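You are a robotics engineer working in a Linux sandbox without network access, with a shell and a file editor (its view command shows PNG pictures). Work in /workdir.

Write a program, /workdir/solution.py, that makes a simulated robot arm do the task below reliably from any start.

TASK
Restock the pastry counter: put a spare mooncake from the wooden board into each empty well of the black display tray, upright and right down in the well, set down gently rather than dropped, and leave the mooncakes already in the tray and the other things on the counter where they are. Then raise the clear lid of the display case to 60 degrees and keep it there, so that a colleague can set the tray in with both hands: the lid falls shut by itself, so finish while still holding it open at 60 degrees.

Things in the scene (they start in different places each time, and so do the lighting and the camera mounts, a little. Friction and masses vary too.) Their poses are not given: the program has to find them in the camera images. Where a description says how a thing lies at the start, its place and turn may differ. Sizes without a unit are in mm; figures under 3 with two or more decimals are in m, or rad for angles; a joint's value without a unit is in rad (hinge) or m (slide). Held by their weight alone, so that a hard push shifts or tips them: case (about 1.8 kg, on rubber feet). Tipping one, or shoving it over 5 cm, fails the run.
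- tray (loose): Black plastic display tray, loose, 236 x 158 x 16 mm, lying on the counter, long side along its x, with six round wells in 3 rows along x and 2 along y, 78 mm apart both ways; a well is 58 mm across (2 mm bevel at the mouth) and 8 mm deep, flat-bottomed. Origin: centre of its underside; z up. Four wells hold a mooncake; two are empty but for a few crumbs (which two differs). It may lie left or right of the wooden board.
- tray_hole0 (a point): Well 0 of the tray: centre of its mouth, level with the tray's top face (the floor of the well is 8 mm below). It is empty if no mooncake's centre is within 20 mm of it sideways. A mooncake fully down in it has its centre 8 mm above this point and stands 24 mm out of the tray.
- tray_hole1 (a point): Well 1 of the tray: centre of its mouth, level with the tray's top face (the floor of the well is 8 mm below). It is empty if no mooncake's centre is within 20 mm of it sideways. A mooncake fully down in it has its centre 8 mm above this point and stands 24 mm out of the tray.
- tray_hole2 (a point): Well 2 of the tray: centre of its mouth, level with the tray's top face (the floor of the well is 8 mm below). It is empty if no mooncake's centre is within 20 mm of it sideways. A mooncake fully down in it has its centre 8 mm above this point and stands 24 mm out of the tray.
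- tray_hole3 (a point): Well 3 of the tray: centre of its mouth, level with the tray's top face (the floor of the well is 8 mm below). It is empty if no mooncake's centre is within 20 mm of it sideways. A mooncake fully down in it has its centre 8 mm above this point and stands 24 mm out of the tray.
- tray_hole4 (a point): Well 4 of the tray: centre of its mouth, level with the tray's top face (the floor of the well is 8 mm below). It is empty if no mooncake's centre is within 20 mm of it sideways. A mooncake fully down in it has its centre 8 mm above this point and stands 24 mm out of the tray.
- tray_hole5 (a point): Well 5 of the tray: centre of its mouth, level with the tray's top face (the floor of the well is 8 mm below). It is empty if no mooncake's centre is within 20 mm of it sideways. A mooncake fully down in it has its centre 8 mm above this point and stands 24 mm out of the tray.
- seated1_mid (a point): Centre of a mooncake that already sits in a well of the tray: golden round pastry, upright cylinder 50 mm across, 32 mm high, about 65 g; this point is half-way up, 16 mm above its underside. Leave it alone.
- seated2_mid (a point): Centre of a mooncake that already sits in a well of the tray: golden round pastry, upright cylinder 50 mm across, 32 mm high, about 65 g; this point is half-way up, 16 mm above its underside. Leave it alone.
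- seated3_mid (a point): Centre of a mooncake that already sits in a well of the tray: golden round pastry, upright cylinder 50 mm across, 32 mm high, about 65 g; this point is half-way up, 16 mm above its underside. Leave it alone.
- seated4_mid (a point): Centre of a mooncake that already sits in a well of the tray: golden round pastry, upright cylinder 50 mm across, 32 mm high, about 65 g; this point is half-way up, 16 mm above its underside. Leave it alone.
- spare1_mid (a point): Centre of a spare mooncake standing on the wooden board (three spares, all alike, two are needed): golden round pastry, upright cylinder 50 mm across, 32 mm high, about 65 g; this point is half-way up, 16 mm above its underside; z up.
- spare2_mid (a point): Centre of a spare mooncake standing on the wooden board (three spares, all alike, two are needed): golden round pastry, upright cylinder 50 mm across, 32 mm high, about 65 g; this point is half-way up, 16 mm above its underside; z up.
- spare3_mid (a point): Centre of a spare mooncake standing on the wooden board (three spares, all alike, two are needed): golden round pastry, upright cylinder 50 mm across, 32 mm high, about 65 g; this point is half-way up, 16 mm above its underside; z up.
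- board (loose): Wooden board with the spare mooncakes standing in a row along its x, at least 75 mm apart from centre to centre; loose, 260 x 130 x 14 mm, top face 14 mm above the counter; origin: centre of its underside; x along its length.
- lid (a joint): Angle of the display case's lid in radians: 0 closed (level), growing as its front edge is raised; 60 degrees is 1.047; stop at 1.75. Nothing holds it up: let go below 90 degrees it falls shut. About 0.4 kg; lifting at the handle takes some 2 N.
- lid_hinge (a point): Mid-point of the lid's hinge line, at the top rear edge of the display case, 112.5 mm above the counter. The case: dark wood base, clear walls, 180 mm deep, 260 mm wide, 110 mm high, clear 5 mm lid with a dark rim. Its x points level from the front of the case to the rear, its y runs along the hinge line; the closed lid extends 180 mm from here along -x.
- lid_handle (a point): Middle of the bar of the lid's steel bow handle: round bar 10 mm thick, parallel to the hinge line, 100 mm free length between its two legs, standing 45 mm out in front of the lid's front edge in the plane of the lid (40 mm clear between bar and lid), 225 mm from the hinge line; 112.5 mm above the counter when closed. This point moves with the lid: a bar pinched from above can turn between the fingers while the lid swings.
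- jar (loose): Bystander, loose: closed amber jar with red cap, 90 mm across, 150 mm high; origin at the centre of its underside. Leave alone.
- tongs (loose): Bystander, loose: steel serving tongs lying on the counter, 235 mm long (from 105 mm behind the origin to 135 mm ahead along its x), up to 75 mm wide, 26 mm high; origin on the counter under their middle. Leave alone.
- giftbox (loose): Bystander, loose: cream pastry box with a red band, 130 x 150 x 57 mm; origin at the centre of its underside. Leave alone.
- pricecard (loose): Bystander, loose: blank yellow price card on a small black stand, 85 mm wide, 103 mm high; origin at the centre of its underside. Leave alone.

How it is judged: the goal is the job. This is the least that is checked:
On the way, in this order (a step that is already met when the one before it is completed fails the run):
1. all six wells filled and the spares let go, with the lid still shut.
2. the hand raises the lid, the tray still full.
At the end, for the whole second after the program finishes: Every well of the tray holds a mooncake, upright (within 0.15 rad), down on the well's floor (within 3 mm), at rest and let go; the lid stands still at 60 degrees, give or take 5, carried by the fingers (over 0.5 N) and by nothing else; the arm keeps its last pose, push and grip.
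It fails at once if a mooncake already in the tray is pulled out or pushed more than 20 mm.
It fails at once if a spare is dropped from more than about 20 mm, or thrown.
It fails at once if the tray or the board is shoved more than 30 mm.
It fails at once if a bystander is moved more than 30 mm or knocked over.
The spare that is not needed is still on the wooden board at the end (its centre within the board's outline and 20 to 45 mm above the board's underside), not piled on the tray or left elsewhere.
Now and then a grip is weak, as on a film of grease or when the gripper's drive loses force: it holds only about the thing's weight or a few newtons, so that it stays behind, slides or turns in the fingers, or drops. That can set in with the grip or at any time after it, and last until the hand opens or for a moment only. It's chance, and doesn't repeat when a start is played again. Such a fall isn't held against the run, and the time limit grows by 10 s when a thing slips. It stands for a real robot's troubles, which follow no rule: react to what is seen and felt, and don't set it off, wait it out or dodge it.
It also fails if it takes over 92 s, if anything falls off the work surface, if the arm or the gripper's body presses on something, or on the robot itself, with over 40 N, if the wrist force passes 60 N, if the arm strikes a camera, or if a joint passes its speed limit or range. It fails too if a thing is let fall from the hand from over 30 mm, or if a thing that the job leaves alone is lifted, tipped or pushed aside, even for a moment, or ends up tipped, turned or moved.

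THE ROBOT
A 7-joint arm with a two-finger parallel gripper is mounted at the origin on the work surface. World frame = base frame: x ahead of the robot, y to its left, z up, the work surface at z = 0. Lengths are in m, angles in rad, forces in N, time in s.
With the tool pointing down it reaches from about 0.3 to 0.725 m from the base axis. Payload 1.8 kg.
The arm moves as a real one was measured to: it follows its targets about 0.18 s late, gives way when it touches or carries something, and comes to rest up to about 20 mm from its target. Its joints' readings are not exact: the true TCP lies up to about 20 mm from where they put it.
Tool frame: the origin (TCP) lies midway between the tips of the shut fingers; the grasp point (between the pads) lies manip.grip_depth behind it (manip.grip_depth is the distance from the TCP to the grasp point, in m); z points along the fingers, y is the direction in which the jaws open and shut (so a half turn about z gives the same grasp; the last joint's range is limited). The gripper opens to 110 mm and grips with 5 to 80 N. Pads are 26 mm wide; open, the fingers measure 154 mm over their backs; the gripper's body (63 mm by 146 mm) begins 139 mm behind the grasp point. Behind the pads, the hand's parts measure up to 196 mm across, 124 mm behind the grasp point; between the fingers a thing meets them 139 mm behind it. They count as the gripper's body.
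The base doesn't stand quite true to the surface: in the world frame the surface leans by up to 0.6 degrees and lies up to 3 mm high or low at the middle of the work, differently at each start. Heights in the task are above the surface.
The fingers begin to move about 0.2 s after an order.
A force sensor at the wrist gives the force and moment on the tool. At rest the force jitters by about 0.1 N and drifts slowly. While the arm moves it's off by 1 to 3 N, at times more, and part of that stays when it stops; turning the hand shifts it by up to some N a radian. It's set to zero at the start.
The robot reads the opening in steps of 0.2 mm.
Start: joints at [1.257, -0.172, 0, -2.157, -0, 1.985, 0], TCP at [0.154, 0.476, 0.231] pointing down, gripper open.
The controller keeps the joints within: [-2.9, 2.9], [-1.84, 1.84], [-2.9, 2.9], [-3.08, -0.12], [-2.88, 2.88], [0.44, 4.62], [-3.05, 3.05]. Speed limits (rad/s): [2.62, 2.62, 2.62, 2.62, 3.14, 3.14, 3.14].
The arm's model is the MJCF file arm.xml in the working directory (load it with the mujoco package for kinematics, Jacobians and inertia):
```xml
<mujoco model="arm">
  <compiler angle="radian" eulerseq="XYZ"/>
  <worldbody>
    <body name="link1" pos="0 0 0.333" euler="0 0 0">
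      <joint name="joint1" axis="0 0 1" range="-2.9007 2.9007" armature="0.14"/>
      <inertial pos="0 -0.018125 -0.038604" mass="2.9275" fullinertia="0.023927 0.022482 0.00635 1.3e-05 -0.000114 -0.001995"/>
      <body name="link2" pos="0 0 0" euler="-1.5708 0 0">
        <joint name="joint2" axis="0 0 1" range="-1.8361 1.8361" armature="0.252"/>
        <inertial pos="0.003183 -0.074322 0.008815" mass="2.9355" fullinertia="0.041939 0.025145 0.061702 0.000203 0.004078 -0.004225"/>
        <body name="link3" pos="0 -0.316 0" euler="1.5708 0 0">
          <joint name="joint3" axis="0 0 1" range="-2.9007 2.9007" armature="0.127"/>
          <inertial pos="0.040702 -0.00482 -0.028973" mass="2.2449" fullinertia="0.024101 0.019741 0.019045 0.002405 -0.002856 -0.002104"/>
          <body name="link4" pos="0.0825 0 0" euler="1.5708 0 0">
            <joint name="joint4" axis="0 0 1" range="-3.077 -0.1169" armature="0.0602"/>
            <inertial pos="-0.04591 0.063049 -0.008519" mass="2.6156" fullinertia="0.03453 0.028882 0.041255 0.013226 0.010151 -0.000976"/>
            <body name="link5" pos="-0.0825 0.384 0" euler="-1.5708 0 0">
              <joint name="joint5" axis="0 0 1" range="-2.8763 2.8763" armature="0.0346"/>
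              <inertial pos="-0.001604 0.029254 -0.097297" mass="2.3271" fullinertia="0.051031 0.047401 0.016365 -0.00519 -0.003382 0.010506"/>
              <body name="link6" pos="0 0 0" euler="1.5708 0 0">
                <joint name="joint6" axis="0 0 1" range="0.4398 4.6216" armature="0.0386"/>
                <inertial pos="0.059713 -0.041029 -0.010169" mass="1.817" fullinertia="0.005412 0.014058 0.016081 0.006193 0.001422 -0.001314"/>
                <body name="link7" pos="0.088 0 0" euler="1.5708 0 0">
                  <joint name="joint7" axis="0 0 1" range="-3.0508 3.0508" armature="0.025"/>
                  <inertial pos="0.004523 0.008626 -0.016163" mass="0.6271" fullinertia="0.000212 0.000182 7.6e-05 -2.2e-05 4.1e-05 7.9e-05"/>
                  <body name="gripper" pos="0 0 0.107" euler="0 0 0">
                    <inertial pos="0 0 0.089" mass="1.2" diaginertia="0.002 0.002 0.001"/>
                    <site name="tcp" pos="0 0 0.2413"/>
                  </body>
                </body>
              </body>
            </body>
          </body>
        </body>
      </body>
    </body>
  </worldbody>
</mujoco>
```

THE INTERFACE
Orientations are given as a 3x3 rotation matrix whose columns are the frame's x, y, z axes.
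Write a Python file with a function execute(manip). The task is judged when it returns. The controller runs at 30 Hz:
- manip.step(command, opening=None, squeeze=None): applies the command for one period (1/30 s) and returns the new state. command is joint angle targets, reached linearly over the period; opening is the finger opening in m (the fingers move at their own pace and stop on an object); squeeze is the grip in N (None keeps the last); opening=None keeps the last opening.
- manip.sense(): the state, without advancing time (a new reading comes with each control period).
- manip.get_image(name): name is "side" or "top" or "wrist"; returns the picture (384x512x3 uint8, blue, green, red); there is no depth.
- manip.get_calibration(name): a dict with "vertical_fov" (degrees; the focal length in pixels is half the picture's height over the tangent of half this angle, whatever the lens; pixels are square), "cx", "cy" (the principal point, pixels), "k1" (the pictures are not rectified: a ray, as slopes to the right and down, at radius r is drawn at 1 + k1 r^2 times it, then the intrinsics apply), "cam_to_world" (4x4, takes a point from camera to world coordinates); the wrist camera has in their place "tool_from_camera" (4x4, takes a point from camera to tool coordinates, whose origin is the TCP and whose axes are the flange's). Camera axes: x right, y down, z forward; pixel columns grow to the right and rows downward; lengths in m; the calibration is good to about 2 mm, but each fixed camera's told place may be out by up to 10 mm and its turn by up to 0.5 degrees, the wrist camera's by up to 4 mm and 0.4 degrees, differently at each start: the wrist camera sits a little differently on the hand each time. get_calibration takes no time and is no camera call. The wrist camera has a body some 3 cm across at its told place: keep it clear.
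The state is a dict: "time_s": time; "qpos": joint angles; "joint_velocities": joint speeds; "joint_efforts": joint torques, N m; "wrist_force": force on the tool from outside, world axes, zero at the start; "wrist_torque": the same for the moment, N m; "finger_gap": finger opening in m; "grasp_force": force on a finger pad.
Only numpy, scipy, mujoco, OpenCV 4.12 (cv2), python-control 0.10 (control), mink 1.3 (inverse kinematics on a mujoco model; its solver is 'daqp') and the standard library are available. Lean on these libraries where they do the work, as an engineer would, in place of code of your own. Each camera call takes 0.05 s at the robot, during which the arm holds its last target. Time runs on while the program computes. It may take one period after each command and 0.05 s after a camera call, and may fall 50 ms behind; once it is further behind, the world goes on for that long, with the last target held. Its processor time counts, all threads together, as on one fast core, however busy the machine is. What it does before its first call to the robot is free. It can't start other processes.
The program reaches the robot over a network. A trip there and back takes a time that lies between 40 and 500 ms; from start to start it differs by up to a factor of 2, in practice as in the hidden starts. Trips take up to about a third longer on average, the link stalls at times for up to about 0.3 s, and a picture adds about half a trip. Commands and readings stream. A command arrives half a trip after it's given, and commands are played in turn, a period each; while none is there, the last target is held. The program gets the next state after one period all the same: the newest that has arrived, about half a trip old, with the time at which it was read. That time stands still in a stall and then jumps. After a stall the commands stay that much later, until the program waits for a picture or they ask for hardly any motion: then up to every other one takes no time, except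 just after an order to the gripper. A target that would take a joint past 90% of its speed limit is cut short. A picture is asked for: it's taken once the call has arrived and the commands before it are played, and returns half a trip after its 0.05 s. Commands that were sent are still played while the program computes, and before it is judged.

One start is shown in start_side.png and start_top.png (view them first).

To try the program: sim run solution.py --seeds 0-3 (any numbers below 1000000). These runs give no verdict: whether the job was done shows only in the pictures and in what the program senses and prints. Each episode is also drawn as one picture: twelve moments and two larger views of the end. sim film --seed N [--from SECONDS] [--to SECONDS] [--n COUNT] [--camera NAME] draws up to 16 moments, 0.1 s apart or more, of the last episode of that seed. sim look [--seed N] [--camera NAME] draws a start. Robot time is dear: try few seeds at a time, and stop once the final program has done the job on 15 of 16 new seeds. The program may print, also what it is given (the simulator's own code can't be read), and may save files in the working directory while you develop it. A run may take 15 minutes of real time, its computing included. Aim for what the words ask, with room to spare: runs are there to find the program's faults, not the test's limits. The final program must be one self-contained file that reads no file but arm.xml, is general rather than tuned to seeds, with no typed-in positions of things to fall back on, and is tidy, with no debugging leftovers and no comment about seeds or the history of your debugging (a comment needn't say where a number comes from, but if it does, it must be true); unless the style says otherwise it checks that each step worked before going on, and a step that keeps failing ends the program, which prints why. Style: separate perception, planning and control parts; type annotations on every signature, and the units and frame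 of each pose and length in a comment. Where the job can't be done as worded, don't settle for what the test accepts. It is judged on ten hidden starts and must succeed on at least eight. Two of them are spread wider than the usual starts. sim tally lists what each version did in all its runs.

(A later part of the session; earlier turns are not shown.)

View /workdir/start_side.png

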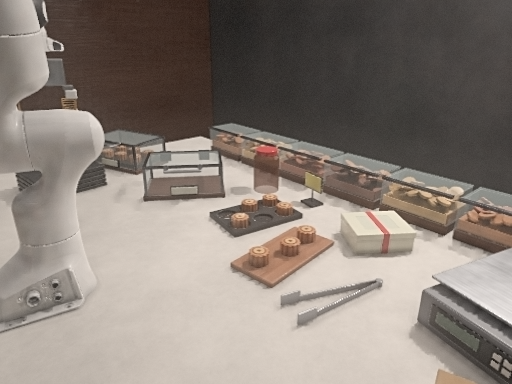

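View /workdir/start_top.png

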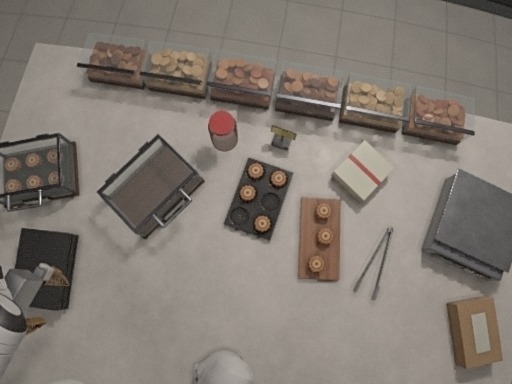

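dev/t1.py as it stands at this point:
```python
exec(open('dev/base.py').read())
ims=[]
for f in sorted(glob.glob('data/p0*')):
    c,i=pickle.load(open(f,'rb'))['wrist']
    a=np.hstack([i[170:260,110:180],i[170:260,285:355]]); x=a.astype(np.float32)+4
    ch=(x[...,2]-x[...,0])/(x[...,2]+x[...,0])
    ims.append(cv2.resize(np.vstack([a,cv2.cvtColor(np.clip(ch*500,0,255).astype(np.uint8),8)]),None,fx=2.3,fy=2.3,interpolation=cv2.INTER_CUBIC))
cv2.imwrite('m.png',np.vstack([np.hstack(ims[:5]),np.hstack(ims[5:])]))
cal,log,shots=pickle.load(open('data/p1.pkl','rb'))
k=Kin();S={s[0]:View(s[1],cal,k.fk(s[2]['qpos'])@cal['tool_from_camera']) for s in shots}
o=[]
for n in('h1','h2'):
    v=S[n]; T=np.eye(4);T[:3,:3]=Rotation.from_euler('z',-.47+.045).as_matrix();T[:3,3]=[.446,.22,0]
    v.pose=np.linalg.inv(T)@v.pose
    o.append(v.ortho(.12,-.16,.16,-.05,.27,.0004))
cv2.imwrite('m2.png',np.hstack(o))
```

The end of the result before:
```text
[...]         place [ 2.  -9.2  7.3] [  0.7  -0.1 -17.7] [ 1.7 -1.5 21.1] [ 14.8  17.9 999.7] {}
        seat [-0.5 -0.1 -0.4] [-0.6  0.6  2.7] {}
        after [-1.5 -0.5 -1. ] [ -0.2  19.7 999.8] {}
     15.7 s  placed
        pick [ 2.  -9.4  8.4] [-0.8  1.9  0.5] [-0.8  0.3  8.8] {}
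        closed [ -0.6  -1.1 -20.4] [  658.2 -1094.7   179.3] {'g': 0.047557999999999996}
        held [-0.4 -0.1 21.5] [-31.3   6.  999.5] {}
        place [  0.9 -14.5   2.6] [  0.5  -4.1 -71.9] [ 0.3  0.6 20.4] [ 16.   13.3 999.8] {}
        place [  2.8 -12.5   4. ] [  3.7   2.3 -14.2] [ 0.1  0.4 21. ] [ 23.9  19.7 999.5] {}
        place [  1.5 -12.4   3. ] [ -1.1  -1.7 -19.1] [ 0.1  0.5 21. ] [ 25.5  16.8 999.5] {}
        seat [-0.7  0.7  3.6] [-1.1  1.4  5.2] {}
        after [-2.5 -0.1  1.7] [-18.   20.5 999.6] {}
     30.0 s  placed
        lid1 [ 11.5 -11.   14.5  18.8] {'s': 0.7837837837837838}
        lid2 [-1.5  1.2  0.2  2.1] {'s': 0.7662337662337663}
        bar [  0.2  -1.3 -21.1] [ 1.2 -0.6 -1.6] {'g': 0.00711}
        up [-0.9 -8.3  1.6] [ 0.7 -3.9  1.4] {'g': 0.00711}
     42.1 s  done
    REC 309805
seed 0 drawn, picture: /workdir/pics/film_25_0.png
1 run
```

View /workdir/pics/film_25_0.png

```bash
cd /workdir; cat > dev/show.py <<'E'
import sys,pickle,numpy as np,cv2
import matplotlib; matplotlib.use('Agg'); import matplotlib.pyplot as plt
exec(open('dev/base.py').read())
L=pickle.load(open('data/r_%s.pkl'%sys.argv[1],'rb'))
ims=[];t=0
for n,a,r,w in L:
    if n in('step','sense'):t=r['time_s']
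    if n=='get_image': im=r.copy();cv2.putText(im,'%.1f'%t,(5,375),0,.8,(0,255,255),2);ims.append(im)
if len(sys.argv)>2: ims=eval('ims[%s]'%sys.argv[2])
W=5 if len(ims)>12 else 4 if len(ims)>9 else 3
ims+=[ims[0]*0]*(-len(ims)%W)
m=np.vstack([np.hstack(ims[i:i+W]) for i in range(0,len(ims),W)]); cv2.imwrite('m.png',cv2.resize(m,None,fx=min(1,1900/m.shape[1]),fy=min(1,1900/m.shape[1]),interpolation=cv2.INTER_AREA))
S=[(r,w) for n,a,r,w in L if n=='step'];k=Kin()
t=np.array([s['time_s'] for s,w in S]);q=np.array([s['qpos'] for s,w in S]);W=np.array([w for s,w in S])
d=min(range(3,14),key=lambda d:np.median(abs(q-np.roll(W,d,0)).sum(1)));print('delay',d)
P=np.array([k.fk(x)[:3,3] for x in q]);Pw=np.array([k.fk(x)[:3,3] for x in W])
fig,a=plt.subplots(5,1,figsize=(18,13),sharex=True)
a[0].plot(t,(P-np.roll(Pw,d,0))*1e3);a[0].set_ylim(-12,12);a[1].plot(t,P[:,2]);a[2].plot(t,[s['wrist_force'] for s,w in S]);a[3].plot(t,[(s['finger_gap']*1e3,s['grasp_force']) for s,w in S]);a[4].plot(t,q-np.roll(W,d,0));a[4].set_ylim(-.02,.02);a[4].legend(range(1,8))
for x in a:x.grid()
plt.tight_layout();plt.savefig('m2.png',dpi=90)
E
python dev/show.py 309805
```

View /workdir/m.png

View /workdir/m2.png

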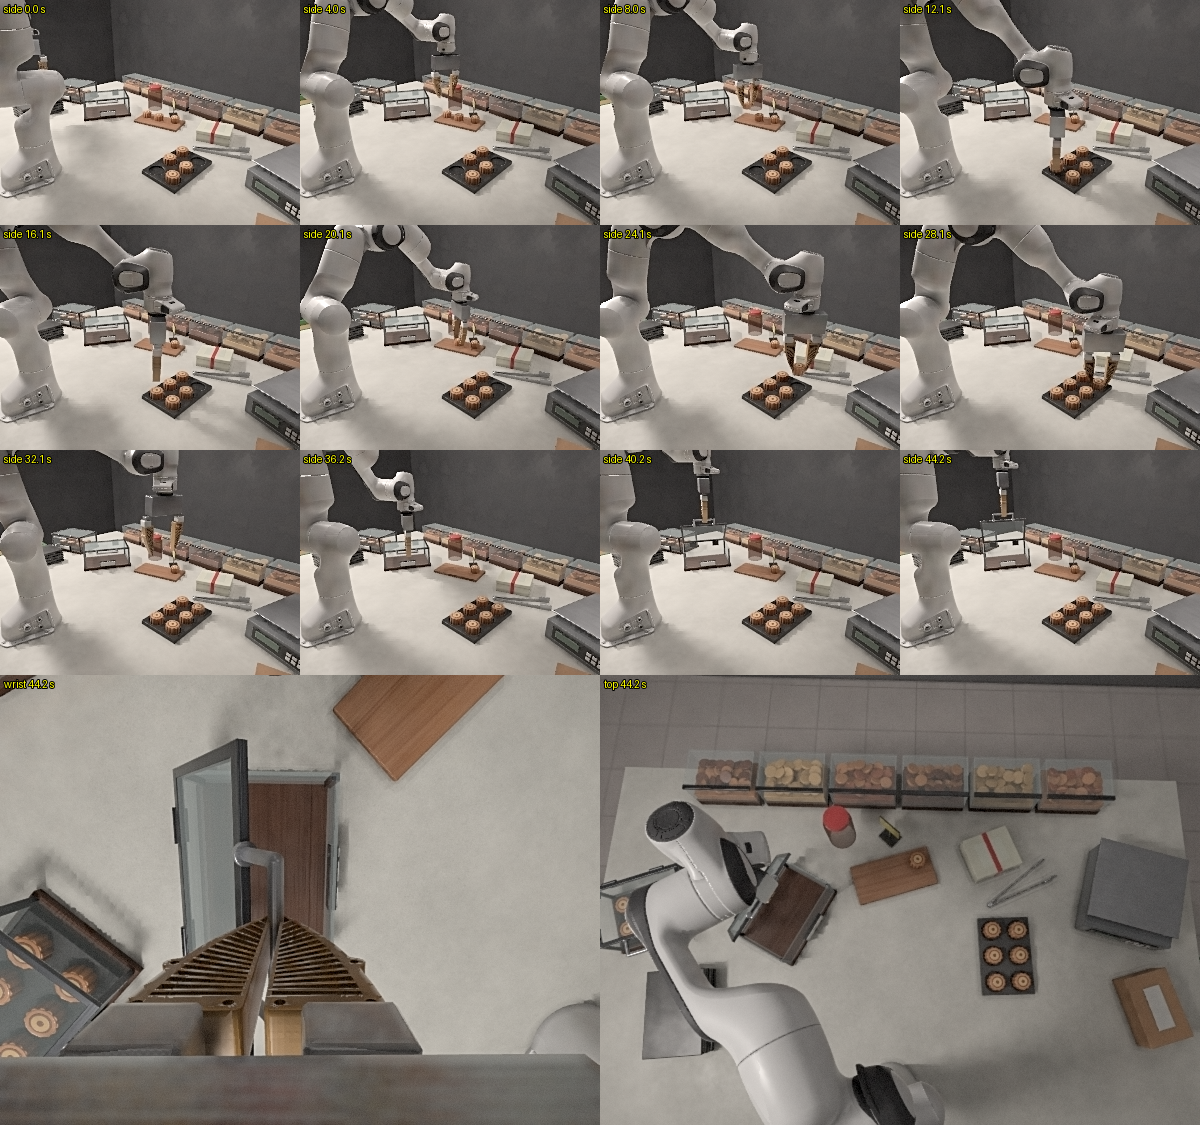

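```text
delay 7
```

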